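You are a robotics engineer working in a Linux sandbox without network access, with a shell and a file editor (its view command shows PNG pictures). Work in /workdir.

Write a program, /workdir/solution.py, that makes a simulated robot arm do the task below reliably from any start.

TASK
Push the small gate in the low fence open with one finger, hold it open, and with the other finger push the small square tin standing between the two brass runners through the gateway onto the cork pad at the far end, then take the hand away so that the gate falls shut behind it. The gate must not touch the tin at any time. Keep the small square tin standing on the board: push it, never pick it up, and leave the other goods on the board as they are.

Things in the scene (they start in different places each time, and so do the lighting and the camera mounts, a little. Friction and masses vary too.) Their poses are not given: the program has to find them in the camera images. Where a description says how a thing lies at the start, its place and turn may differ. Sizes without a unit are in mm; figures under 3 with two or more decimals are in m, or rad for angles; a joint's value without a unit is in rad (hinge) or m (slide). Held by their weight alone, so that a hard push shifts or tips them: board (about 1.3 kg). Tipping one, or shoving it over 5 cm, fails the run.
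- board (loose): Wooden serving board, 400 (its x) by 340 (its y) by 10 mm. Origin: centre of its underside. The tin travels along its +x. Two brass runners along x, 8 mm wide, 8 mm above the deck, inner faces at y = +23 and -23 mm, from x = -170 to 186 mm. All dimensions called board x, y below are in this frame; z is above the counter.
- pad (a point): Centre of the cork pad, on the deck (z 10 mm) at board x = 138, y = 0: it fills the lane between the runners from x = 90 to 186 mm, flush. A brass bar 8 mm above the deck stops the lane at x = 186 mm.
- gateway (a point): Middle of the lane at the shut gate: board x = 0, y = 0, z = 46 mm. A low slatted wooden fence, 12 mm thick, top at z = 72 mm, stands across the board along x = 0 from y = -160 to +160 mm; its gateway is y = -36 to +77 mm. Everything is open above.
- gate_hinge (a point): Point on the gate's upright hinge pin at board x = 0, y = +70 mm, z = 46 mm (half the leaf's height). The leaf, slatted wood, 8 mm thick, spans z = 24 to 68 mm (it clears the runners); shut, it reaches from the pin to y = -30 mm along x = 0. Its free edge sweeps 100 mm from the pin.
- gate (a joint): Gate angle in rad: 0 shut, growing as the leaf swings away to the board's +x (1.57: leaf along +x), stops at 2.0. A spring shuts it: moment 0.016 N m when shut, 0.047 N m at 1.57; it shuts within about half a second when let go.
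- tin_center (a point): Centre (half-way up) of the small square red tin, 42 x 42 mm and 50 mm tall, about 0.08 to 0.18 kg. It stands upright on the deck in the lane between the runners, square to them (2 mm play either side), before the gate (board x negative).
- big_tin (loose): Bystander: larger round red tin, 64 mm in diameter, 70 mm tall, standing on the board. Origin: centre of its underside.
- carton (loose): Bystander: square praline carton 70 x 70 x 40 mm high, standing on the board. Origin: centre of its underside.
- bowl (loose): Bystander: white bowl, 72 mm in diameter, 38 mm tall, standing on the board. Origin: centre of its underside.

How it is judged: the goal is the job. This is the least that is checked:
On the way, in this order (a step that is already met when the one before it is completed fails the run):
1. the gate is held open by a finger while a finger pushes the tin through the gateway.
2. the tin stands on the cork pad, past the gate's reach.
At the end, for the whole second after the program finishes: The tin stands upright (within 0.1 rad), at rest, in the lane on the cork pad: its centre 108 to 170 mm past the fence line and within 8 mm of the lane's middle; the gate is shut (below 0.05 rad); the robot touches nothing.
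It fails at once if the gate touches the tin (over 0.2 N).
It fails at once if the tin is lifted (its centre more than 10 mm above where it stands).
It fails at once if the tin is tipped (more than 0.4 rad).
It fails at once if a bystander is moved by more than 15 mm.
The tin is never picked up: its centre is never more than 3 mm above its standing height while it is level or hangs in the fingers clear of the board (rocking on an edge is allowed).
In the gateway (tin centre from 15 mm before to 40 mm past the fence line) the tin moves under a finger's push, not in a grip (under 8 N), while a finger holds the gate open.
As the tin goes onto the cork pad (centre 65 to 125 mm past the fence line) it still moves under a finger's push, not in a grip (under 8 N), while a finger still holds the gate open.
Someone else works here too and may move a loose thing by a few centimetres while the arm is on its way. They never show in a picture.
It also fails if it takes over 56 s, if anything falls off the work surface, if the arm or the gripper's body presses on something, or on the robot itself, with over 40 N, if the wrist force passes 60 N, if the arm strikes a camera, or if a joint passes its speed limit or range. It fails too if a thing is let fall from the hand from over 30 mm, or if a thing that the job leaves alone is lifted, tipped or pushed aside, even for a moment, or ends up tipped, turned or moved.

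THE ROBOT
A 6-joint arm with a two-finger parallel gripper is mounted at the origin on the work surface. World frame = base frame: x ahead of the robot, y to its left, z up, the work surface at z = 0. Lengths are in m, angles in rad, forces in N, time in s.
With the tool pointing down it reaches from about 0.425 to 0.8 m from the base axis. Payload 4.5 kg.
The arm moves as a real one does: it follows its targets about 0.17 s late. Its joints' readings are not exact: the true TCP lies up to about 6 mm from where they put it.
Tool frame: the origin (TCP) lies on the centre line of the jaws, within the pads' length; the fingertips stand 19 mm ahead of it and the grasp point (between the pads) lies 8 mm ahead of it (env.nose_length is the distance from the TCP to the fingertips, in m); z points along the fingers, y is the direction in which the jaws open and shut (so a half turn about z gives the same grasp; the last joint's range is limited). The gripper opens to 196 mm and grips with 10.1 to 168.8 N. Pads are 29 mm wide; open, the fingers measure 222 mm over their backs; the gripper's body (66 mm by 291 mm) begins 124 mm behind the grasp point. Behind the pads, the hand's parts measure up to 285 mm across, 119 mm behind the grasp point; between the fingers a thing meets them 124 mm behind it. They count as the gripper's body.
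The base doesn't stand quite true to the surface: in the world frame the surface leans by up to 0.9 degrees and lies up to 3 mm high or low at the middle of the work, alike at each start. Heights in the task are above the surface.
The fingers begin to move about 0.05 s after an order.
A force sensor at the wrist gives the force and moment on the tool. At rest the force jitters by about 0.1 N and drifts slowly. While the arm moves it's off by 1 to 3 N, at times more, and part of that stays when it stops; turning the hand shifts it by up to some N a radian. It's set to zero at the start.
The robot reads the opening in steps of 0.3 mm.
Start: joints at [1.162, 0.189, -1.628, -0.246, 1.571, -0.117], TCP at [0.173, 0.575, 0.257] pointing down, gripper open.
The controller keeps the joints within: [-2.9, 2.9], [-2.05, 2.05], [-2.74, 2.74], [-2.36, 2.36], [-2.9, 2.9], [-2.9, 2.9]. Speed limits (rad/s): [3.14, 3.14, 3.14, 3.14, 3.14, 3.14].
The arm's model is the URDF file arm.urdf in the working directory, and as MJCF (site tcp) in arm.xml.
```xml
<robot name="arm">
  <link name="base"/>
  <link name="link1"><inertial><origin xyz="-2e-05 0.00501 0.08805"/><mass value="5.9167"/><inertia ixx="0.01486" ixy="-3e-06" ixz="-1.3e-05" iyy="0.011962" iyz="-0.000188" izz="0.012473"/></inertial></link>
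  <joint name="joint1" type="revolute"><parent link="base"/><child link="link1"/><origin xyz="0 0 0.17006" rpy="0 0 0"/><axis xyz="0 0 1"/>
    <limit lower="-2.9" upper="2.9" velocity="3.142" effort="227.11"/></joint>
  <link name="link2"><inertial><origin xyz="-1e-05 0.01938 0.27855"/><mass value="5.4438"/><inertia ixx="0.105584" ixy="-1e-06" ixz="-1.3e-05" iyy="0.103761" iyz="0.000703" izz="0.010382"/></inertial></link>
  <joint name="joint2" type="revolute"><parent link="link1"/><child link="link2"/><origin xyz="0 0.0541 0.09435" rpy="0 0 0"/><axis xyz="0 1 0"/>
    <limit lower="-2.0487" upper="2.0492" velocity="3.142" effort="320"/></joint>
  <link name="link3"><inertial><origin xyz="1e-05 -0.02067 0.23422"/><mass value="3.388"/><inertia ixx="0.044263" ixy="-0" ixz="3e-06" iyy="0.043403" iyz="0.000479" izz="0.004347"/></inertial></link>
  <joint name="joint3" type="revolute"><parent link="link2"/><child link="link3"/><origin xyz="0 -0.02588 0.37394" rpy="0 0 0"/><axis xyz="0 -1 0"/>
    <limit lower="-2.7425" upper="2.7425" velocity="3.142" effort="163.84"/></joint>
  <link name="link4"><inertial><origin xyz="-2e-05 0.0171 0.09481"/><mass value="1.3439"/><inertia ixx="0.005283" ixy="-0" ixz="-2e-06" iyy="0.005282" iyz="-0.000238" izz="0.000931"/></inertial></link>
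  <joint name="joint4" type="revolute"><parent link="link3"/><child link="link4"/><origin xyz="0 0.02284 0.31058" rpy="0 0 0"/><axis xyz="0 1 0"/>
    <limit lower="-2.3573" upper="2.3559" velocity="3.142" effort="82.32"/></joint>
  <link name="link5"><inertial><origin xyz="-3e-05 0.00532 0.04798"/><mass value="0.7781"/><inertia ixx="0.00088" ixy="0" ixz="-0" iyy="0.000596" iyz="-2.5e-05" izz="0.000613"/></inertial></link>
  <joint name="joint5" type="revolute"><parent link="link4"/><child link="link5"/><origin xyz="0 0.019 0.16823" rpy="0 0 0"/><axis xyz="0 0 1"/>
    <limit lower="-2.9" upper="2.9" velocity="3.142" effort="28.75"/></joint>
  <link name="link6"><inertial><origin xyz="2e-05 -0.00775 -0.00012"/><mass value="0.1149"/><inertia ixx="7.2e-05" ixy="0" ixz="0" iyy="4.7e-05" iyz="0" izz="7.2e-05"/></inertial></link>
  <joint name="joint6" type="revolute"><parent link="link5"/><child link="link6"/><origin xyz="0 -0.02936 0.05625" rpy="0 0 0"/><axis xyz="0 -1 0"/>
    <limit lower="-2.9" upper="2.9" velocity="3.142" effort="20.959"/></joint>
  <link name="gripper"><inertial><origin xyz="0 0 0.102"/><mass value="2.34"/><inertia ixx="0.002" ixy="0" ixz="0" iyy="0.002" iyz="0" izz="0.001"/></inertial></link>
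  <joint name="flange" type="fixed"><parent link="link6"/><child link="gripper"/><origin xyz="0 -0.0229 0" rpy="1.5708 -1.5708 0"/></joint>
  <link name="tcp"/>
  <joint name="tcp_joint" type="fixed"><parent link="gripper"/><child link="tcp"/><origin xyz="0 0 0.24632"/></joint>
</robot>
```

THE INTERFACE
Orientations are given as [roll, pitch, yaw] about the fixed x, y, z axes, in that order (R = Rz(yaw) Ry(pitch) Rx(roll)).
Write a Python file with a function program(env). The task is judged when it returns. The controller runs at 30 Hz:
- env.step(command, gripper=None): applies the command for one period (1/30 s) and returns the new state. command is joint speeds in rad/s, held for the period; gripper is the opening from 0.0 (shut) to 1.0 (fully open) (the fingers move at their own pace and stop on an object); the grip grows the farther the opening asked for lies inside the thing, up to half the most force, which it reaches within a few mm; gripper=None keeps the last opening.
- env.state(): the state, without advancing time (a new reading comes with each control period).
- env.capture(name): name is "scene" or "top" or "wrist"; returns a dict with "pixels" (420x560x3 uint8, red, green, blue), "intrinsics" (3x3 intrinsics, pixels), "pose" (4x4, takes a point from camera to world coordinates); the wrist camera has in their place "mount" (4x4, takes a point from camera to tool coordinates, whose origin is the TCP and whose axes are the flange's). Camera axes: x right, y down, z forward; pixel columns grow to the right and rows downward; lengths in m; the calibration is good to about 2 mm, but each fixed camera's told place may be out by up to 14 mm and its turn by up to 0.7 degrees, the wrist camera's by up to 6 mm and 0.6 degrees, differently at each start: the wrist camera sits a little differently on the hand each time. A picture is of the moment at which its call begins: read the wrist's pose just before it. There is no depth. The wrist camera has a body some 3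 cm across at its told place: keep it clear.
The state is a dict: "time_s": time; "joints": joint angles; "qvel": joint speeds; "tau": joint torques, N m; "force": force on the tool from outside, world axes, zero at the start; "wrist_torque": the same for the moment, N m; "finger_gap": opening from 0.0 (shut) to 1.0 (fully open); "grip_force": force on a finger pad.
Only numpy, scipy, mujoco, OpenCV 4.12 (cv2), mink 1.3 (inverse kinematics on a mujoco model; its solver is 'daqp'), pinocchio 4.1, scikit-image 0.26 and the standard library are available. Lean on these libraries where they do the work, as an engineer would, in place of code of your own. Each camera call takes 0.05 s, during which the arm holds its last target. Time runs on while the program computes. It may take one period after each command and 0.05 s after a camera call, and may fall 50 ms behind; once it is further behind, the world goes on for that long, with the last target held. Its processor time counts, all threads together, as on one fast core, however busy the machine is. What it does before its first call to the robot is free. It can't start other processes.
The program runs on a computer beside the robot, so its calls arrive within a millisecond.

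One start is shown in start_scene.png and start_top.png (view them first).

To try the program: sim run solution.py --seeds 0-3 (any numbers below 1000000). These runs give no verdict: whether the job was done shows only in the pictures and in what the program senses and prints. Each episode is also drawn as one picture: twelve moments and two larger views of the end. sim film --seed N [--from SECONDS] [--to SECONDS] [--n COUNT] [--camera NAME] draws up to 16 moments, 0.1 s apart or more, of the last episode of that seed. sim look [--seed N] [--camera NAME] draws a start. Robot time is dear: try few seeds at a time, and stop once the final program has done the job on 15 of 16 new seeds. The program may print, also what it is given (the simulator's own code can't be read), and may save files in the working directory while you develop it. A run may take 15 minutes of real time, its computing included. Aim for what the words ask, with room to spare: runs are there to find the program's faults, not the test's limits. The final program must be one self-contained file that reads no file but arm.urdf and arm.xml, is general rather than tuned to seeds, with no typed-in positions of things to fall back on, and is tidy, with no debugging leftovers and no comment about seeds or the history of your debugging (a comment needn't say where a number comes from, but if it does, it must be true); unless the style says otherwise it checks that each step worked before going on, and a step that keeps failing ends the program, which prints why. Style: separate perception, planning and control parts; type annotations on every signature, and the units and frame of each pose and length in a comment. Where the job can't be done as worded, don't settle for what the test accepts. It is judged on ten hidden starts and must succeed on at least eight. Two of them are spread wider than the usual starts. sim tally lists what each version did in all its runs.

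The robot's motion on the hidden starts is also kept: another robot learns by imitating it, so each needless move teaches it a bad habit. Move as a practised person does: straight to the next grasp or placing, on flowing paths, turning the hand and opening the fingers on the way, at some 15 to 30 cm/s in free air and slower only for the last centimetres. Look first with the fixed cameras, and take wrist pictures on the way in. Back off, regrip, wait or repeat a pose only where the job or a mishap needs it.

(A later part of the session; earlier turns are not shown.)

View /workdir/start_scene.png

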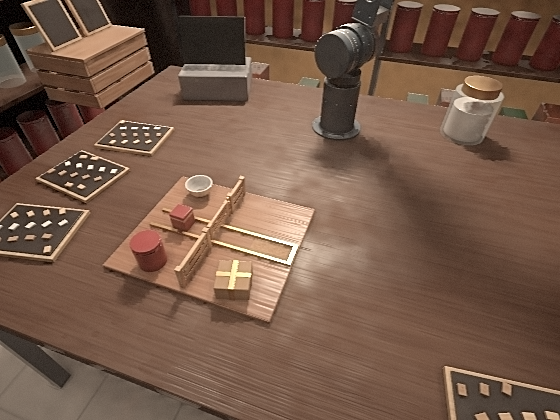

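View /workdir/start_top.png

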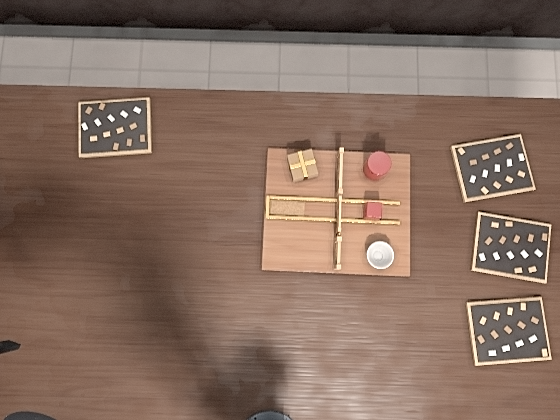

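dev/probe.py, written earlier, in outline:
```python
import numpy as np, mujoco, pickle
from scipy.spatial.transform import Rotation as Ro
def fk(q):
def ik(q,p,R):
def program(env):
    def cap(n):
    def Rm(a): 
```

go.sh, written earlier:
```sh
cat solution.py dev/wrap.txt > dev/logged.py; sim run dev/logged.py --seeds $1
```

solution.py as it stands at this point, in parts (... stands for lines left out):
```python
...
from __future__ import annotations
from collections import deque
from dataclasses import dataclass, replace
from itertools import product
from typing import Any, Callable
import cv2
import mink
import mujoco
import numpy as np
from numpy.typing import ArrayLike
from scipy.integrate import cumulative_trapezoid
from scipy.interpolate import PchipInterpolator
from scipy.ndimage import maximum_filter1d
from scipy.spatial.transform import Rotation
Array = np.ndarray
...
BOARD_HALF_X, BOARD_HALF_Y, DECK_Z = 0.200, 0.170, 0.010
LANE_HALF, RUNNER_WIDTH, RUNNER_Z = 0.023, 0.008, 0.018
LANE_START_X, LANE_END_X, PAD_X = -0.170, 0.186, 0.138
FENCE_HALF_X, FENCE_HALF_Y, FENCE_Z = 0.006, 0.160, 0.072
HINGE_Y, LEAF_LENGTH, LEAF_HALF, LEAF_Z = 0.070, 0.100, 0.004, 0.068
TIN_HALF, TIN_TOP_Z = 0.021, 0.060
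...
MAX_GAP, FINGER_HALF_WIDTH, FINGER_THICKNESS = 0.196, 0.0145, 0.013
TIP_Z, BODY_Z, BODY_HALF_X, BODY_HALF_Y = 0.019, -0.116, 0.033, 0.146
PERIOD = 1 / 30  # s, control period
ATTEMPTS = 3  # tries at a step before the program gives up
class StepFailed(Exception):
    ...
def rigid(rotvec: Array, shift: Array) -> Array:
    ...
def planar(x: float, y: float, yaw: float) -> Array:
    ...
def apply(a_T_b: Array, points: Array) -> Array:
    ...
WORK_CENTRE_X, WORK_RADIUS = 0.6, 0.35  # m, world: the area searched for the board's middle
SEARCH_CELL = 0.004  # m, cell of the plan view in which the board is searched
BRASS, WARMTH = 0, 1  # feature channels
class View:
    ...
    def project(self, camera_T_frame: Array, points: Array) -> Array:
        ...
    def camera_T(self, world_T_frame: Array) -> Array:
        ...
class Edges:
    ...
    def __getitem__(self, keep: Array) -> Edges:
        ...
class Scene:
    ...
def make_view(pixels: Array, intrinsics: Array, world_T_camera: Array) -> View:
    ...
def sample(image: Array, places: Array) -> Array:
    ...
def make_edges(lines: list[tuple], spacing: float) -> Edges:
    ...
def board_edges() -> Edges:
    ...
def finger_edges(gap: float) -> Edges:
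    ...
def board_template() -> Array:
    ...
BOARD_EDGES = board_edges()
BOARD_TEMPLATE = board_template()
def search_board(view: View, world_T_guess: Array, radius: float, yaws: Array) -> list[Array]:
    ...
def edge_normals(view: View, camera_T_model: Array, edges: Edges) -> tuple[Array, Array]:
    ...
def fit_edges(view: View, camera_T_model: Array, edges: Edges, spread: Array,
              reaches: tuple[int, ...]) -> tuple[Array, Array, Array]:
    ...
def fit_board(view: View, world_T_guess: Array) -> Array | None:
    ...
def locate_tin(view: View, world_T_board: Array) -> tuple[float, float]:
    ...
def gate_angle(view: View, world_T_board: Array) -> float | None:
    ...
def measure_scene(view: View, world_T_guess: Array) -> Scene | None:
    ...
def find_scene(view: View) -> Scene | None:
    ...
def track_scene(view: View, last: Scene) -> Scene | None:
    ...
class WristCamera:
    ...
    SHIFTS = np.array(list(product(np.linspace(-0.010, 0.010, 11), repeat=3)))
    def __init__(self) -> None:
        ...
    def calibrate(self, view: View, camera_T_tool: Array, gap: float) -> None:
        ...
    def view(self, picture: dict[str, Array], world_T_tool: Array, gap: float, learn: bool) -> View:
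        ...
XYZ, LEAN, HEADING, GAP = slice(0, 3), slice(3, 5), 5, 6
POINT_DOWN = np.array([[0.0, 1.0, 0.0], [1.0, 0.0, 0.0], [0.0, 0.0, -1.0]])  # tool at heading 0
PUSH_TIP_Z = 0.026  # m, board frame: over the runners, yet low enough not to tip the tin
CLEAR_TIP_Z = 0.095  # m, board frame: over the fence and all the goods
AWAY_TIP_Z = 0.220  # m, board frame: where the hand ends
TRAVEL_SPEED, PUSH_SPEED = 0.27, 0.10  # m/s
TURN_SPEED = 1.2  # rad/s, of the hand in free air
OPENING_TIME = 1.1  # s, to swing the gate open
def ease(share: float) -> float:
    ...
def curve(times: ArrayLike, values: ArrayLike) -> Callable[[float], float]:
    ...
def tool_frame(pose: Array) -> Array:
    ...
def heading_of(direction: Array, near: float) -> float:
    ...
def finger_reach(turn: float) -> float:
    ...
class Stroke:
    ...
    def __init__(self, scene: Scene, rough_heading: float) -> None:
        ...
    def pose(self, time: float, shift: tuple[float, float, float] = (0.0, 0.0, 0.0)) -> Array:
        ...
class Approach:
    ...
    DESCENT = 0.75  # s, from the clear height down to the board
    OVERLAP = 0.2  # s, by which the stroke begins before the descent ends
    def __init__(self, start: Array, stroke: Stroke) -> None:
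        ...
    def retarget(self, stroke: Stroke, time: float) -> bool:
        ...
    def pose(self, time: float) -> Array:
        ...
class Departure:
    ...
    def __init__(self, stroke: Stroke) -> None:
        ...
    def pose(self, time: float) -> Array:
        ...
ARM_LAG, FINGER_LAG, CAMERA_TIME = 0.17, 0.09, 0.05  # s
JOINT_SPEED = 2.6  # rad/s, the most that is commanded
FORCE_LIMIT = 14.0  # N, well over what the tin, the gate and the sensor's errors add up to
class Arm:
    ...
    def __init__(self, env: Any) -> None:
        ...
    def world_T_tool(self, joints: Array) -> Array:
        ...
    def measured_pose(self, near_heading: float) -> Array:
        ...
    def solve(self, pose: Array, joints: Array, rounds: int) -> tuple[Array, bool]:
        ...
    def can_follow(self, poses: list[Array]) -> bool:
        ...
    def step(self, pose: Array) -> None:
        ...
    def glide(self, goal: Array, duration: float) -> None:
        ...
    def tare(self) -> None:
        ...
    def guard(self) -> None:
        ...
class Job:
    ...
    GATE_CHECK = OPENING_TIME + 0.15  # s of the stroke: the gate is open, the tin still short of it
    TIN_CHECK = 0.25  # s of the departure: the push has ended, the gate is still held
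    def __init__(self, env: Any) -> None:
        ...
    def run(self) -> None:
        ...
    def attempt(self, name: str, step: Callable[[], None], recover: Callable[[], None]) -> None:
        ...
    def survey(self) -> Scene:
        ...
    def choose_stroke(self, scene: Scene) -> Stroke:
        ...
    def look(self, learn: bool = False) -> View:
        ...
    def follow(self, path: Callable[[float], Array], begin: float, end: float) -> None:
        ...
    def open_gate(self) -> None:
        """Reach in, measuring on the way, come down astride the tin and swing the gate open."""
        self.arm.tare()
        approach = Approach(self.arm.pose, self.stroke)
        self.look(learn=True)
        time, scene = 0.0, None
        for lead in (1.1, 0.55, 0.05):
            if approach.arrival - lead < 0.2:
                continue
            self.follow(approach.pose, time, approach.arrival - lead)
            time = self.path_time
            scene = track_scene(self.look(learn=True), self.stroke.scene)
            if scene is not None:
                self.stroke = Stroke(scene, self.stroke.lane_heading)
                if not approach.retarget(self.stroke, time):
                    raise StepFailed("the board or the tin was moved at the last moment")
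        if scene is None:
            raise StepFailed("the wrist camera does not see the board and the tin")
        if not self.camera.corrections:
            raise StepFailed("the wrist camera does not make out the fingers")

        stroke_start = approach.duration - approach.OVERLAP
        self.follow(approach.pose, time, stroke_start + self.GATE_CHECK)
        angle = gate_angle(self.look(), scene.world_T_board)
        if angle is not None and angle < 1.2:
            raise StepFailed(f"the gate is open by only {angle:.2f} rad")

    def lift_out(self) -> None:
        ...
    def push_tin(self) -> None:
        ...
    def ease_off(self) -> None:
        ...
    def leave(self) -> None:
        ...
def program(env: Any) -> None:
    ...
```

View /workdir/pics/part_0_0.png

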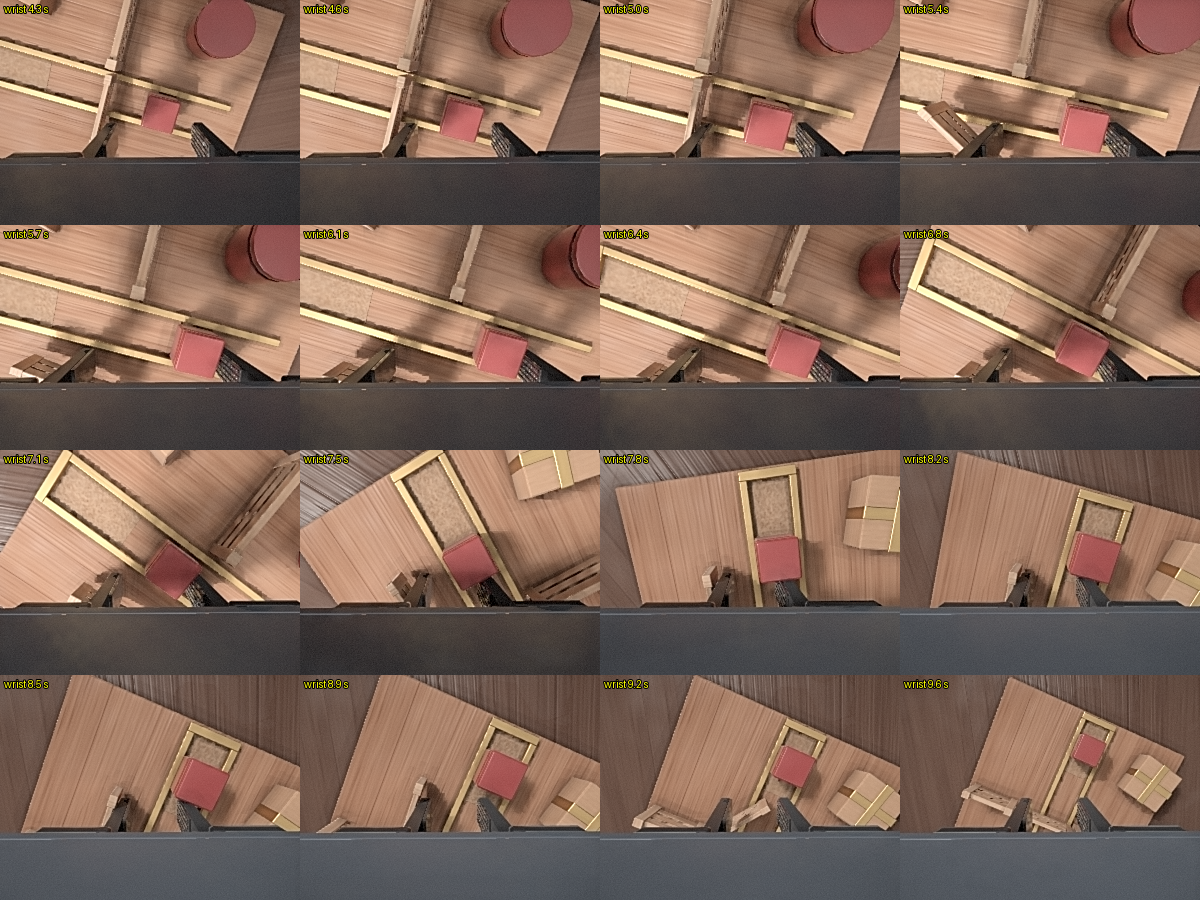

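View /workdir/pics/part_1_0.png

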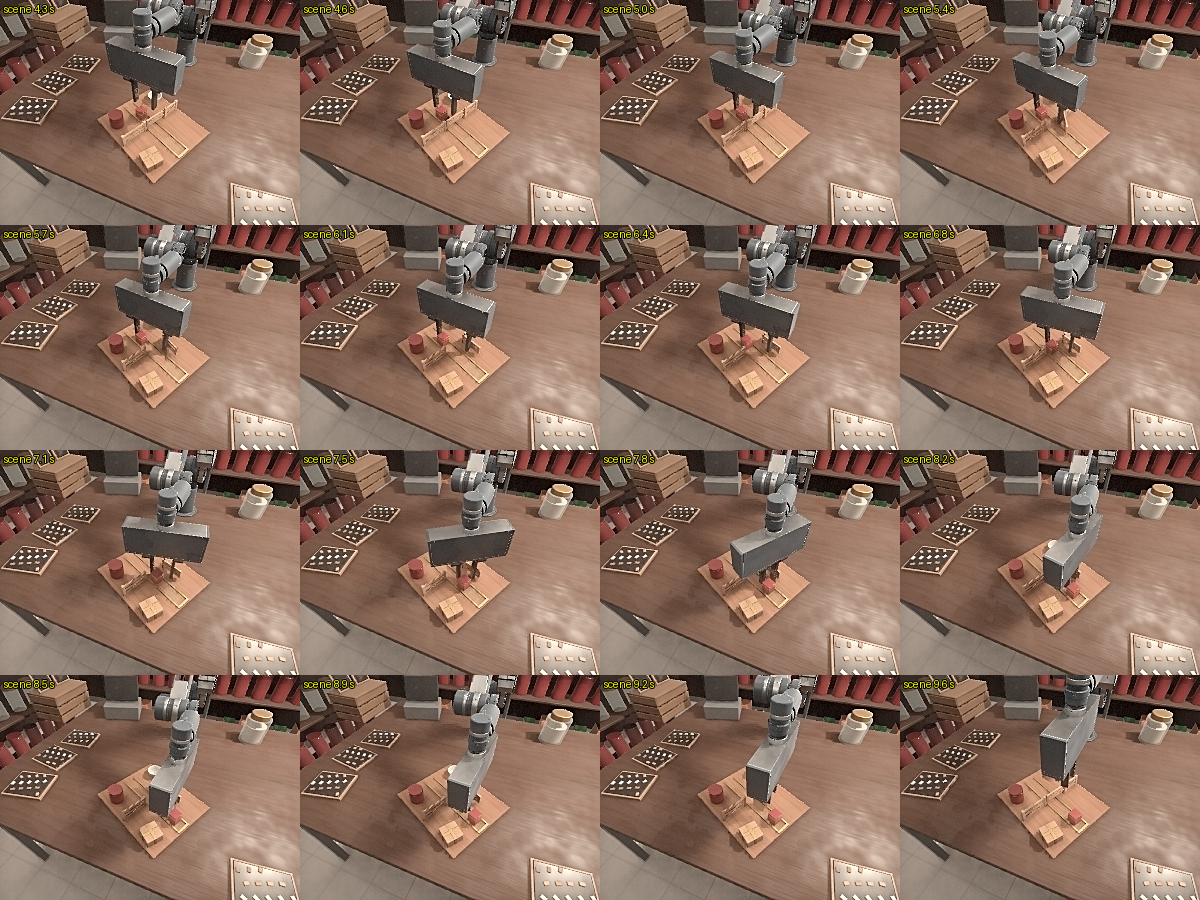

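```bash
cd /workdir; python - <<'E'
s=open('solution.py').read()
a='''        if angle is not None and angle < 1.2:
            raise StepFailed(f"the gate is open by only {angle:.2f} rad")
'''
assert a in s
s=s.replace(a,'''        if angle is not None and angle < 1.2:  # wide open, the leaf is mostly hidden by the hand
            raise StepFailed(f"the gate is open by only {angle:.2f} rad")
        if self.arm.state["grip_force"] < GATE_FORCE:
            raise StepFailed("the finger does not feel the gate's spring")
''')
s=s.replace("add up to\n","add up to\nGATE_FORCE = 0.1  # N, the least that the pads read while the open gate leans on a finger\n")
open('solution.py','w').write(s)
E
sh dev/go.sh 1-6
cat > dev/plot.py <<'E'
import sys; sys.path.insert(0,'dev')
import pickle,numpy as np,cv2
from probe import fk
im=np.full((300*(len(sys.argv)-1),1500,3),255,np.uint8)
for k,f in enumerate(sys.argv[1:]):
    r=pickle.load(open(f,'rb')); t=np.array([s['time_s'] for s,_,_ in r['steps']]); P=np.array([fk(s['joints'])[:3,3] for s,_,_ in r['steps']])
    v=np.linalg.norm(np.gradient(P,t,axis=0),axis=1); F=np.array([np.linalg.norm(s['force']) for s,_,_ in r['steps']]); g=np.array([s['grip_force'] for s,_,_ in r['steps']])
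    for y in (0,.1,.2,.3): cv2.line(im,(0,int(k*300+290-y*800)),(1500,int(k*300+290-y*800)),(200,200,200))
    for y,c in ((v,(255,0,0)),(P[:,2],(0,150,0)),(F/100,(0,0,255)),(g/10,(0,0,0))): cv2.polylines(im,[np.int32(np.c_[t*100,k*300+290-y*800])],False,c,1)
cv2.imwrite('m.png',im)
E
python dev/plot.py data/r00[1-6]*
```

View /workdir/m.png

```text
seed 1: ran (12.96 s, 0.21 s of it while the program computed)
  peaks (forces smoothed over 0.04 s; joint_speed as a share of its limit): {'wrist_N': 2.31, 'joint_speed': 0.38}
  printed:
     0.26 find_scene ([555.8, 177.2, 0.0, 115.7, 0.0, 0.0], -106.5)
     2.46 track_scene None
     3.01 track_scene None
     3.52 track_scene ([570.5, 160.2, 1.1, 115.6, -0.0, 0.1], -106.5)
    opening the gate: the board or the tin was moved at the last moment
     4.72 track_scene ([570.5, 159.8, 1.2, 115.7, -0.1, 0.1], -106.5)
     5.24 track_scene ([570.5, 160.0, 1.9, 115.7, -0.1, 0.1], -106.0)
     7.09 gate_angle None
     11.66 gate_angle -0.01
    done: the tin stands 139 mm past the fence, the gate is shut
     cal 6 [ 0.1 -3.3 -3.9 -4.9] [15.4  1.3  0.2  0.5]
     gaps [(2.41, 0.083), (2.96, 0.083), (3.48, 0.083), (4.22, 0.083), (4.67, 0.083), (5.19, 0.083), (7.04, 0.083), (10.09, 0.083)]
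     maxF 4.6 grip 1.6
      data/r002_162.pkl
seed 2: ran (11.87 s, 0.21 s of it while the program computed)
  peaks (forces smoothed over 0.04 s; joint_speed as a share of its limit): {'wrist_N': 2.37, 'joint_speed': 0.39}
  printed:
     0.26 find_scene ([668.3, -40.0, 0.0, 66.4, 0.0, 0.0], -87.0)
     3.29 track_scene ([663.0, -44.0, -1.3, 66.5, -0.0, 0.1], -88.0)
     3.84 track_scene ([661.6, -46.0, -1.6, 66.5, -0.0, -0.0], -86.0)
     4.36 track_scene ([661.7, -43.9, 0.5, 66.4, -0.1, 0.0], -87.0)
     6.21 gate_angle None
     10.57 gate_angle -0.0
    done: the tin stands 138 mm past the fence, the gate is shut
     cal 3 [ 6.1 -5.   1.6 -3. ] [1.1 0.2 0.3 0.5]
     gaps [(3.24, 0.083), (3.79, 0.083), (4.31, 0.083), (6.16, 0.083), (9.01, 0.083)]
     maxF 4.7 grip 0.9
      data/r004_0.pkl
seed 3: ran (13.97 s, 0.19 s of it while the program computed)
  peaks (forces smoothed over 0.04 s; joint_speed as a share of its limit): {'wrist_N': 2.26, 'joint_speed': 0.37}
  printed:
     0.24 find_scene ([498.4, -95.7, 0.0, 94.8, 0.0, 0.0], -121.0)
     3.44 track_scene None
     3.99 track_scene ([499.2, -88.4, -1.0, 94.7, 0.0, -0.1], -120.0)
     4.51 track_scene ([500.4, -85.6, 7.1, 94.5, 0.0, -0.0], -121.5)
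    opening the gate: the board or the tin was moved at the last moment
     5.64 track_scene ([500.5, -85.2, 9.5, 94.5, 0.0, 0.0], -121.5)
     6.16 track_scene ([500.5, -85.3, 8.0, 94.4, 0.0, 0.1], -121.5)
     8.01 gate_angle None
     12.68 gate_angle -0.0
    done: the tin stands 141 mm past the fence, the gate is shut
     cal 5 [-1.3 -0.8  0.  -6.5] [1.3 0.3 0.1 0.6]
     gaps [(3.39, 0.083), (3.94, 0.083), (4.46, 0.083), (5.21, 0.083), (5.59, 0.083), (6.11, 0.083), (7.96, 0.083), (11.11, 0.083)]
     maxF 4.6 grip 1.6
      data/r003_313.pkl
seed 4: ran (11.98 s, 0.18 s of it while the program computed)
  peaks (forces smoothed over 0.04 s; joint_speed as a share of its limit): {'wrist_N': 2.48, 'joint_speed': 0.39}
  printed:
     0.23 find_scene ([629.8, -91.9, 0.0, 65.5, 0.0, 0.0], -83.5)
     3.40 track_scene ([640.6, -98.2, -1.6, 66.0, -0.0, 0.1], -86.5)
     3.95 track_scene ([639.8, -99.6, -1.8, 66.0, 0.0, 0.1], -85.5)
     4.47 track_scene ([639.7, -98.6, 0.7, 65.9, -0.0, 0.1], -86.0)
     6.32 gate_angle None
     10.68 gate_angle 0.01
    done: the tin stands 139 mm past the fence, the gate is shut
     cal 4 [-2.   0.5  0.3  0.6] [5.9 0.2 0.2 0.8]
     gaps [(3.35, 0.083), (3.9, 0.083), (4.42, 0.083), (6.27, 0.083), (9.12, 0.083)]
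     maxF 4.3 grip 1.2
      data/r001_579.pkl
seed 5: ran (12.49 s, 0.23 s of it while the program computed)
  peaks (forces smoothed over 0.04 s; joint_speed as a share of its limit): {'wrist_N': 2.4, 'joint_speed': 0.38}
  printed:
     0.28 find_scene ([678.6, -79.2, 0.0, 77.1, 0.0, 0.0], -124.5)
     3.61 track_scene ([685.2, -79.3, -3.3, 77.8, -0.0, 0.2], -125.5)
     4.16 track_scene ([683.2, -80.8, -1.5, 77.8, 0.1, 0.0], -121.5)
     4.67 track_scene ([683.8, -79.2, 3.8, 77.8, 0.0, -0.0], -122.5)
     6.53 gate_angle None
     11.19 gate_angle -0.01
    done: the tin stands 139 mm past the fence, the gate is shut
     cal 4 [ 5.6  3.5  1.8 -1.9] [2.2 0.3 0.1 0.5]
     gaps [(3.56, 0.083), (4.11, 0.083), (4.62, 0.083), (6.47, 0.083), (9.62, 0.083)]
     maxF 4.3 grip 0.9
      data/r005_747.pkl
seed 6: ran (11.34 s, 0.24 s of it while the program computed)
  peaks (forces smoothed over 0.04 s; joint_speed as a share of its limit): {'wrist_N': 2.44, 'joint_speed': 0.39}
  printed:
     0.29 find_scene ([493.4, -32.8, 0.0, 83.1, 0.0, 0.0], -61.0)
     3.02 track_scene None
     3.58 track_scene ([499.6, -31.7, -1.2, 82.8, 0.0, -0.1], -63.0)
     4.09 track_scene ([499.8, -31.2, -0.7, 82.8, 0.0, -0.1], -61.0)
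     5.94 gate_angle None
     10.04 gate_angle -0.0
    done: the tin stands 138 mm past the fence, the gate is shut
     cal 4 [-1.2 -1.6  1.9 -8.4] [5.3 0.3 0.  0.3]
     gaps [(2.98, 0.083), (3.52, 0.083), (4.04, 0.083), (5.89, 0.083), (8.47, 0.083)]
     maxF 4.3 grip 0.8
      data/r006_86.pkl
seed 1 drawn, picture: /workdir/pics/film_8_1.png
seed 2 drawn, picture: /workdir/pics/film_8_2.png
seed 3 drawn, picture: /workdir/pics/film_8_3.png
seed 4 drawn, picture: /workdir/pics/film_8_4.png
seed 5 drawn, picture: /workdir/pics/film_8_5.png
seed 6 drawn, picture: /workdir/pics/film_8_6.png
6 run
```

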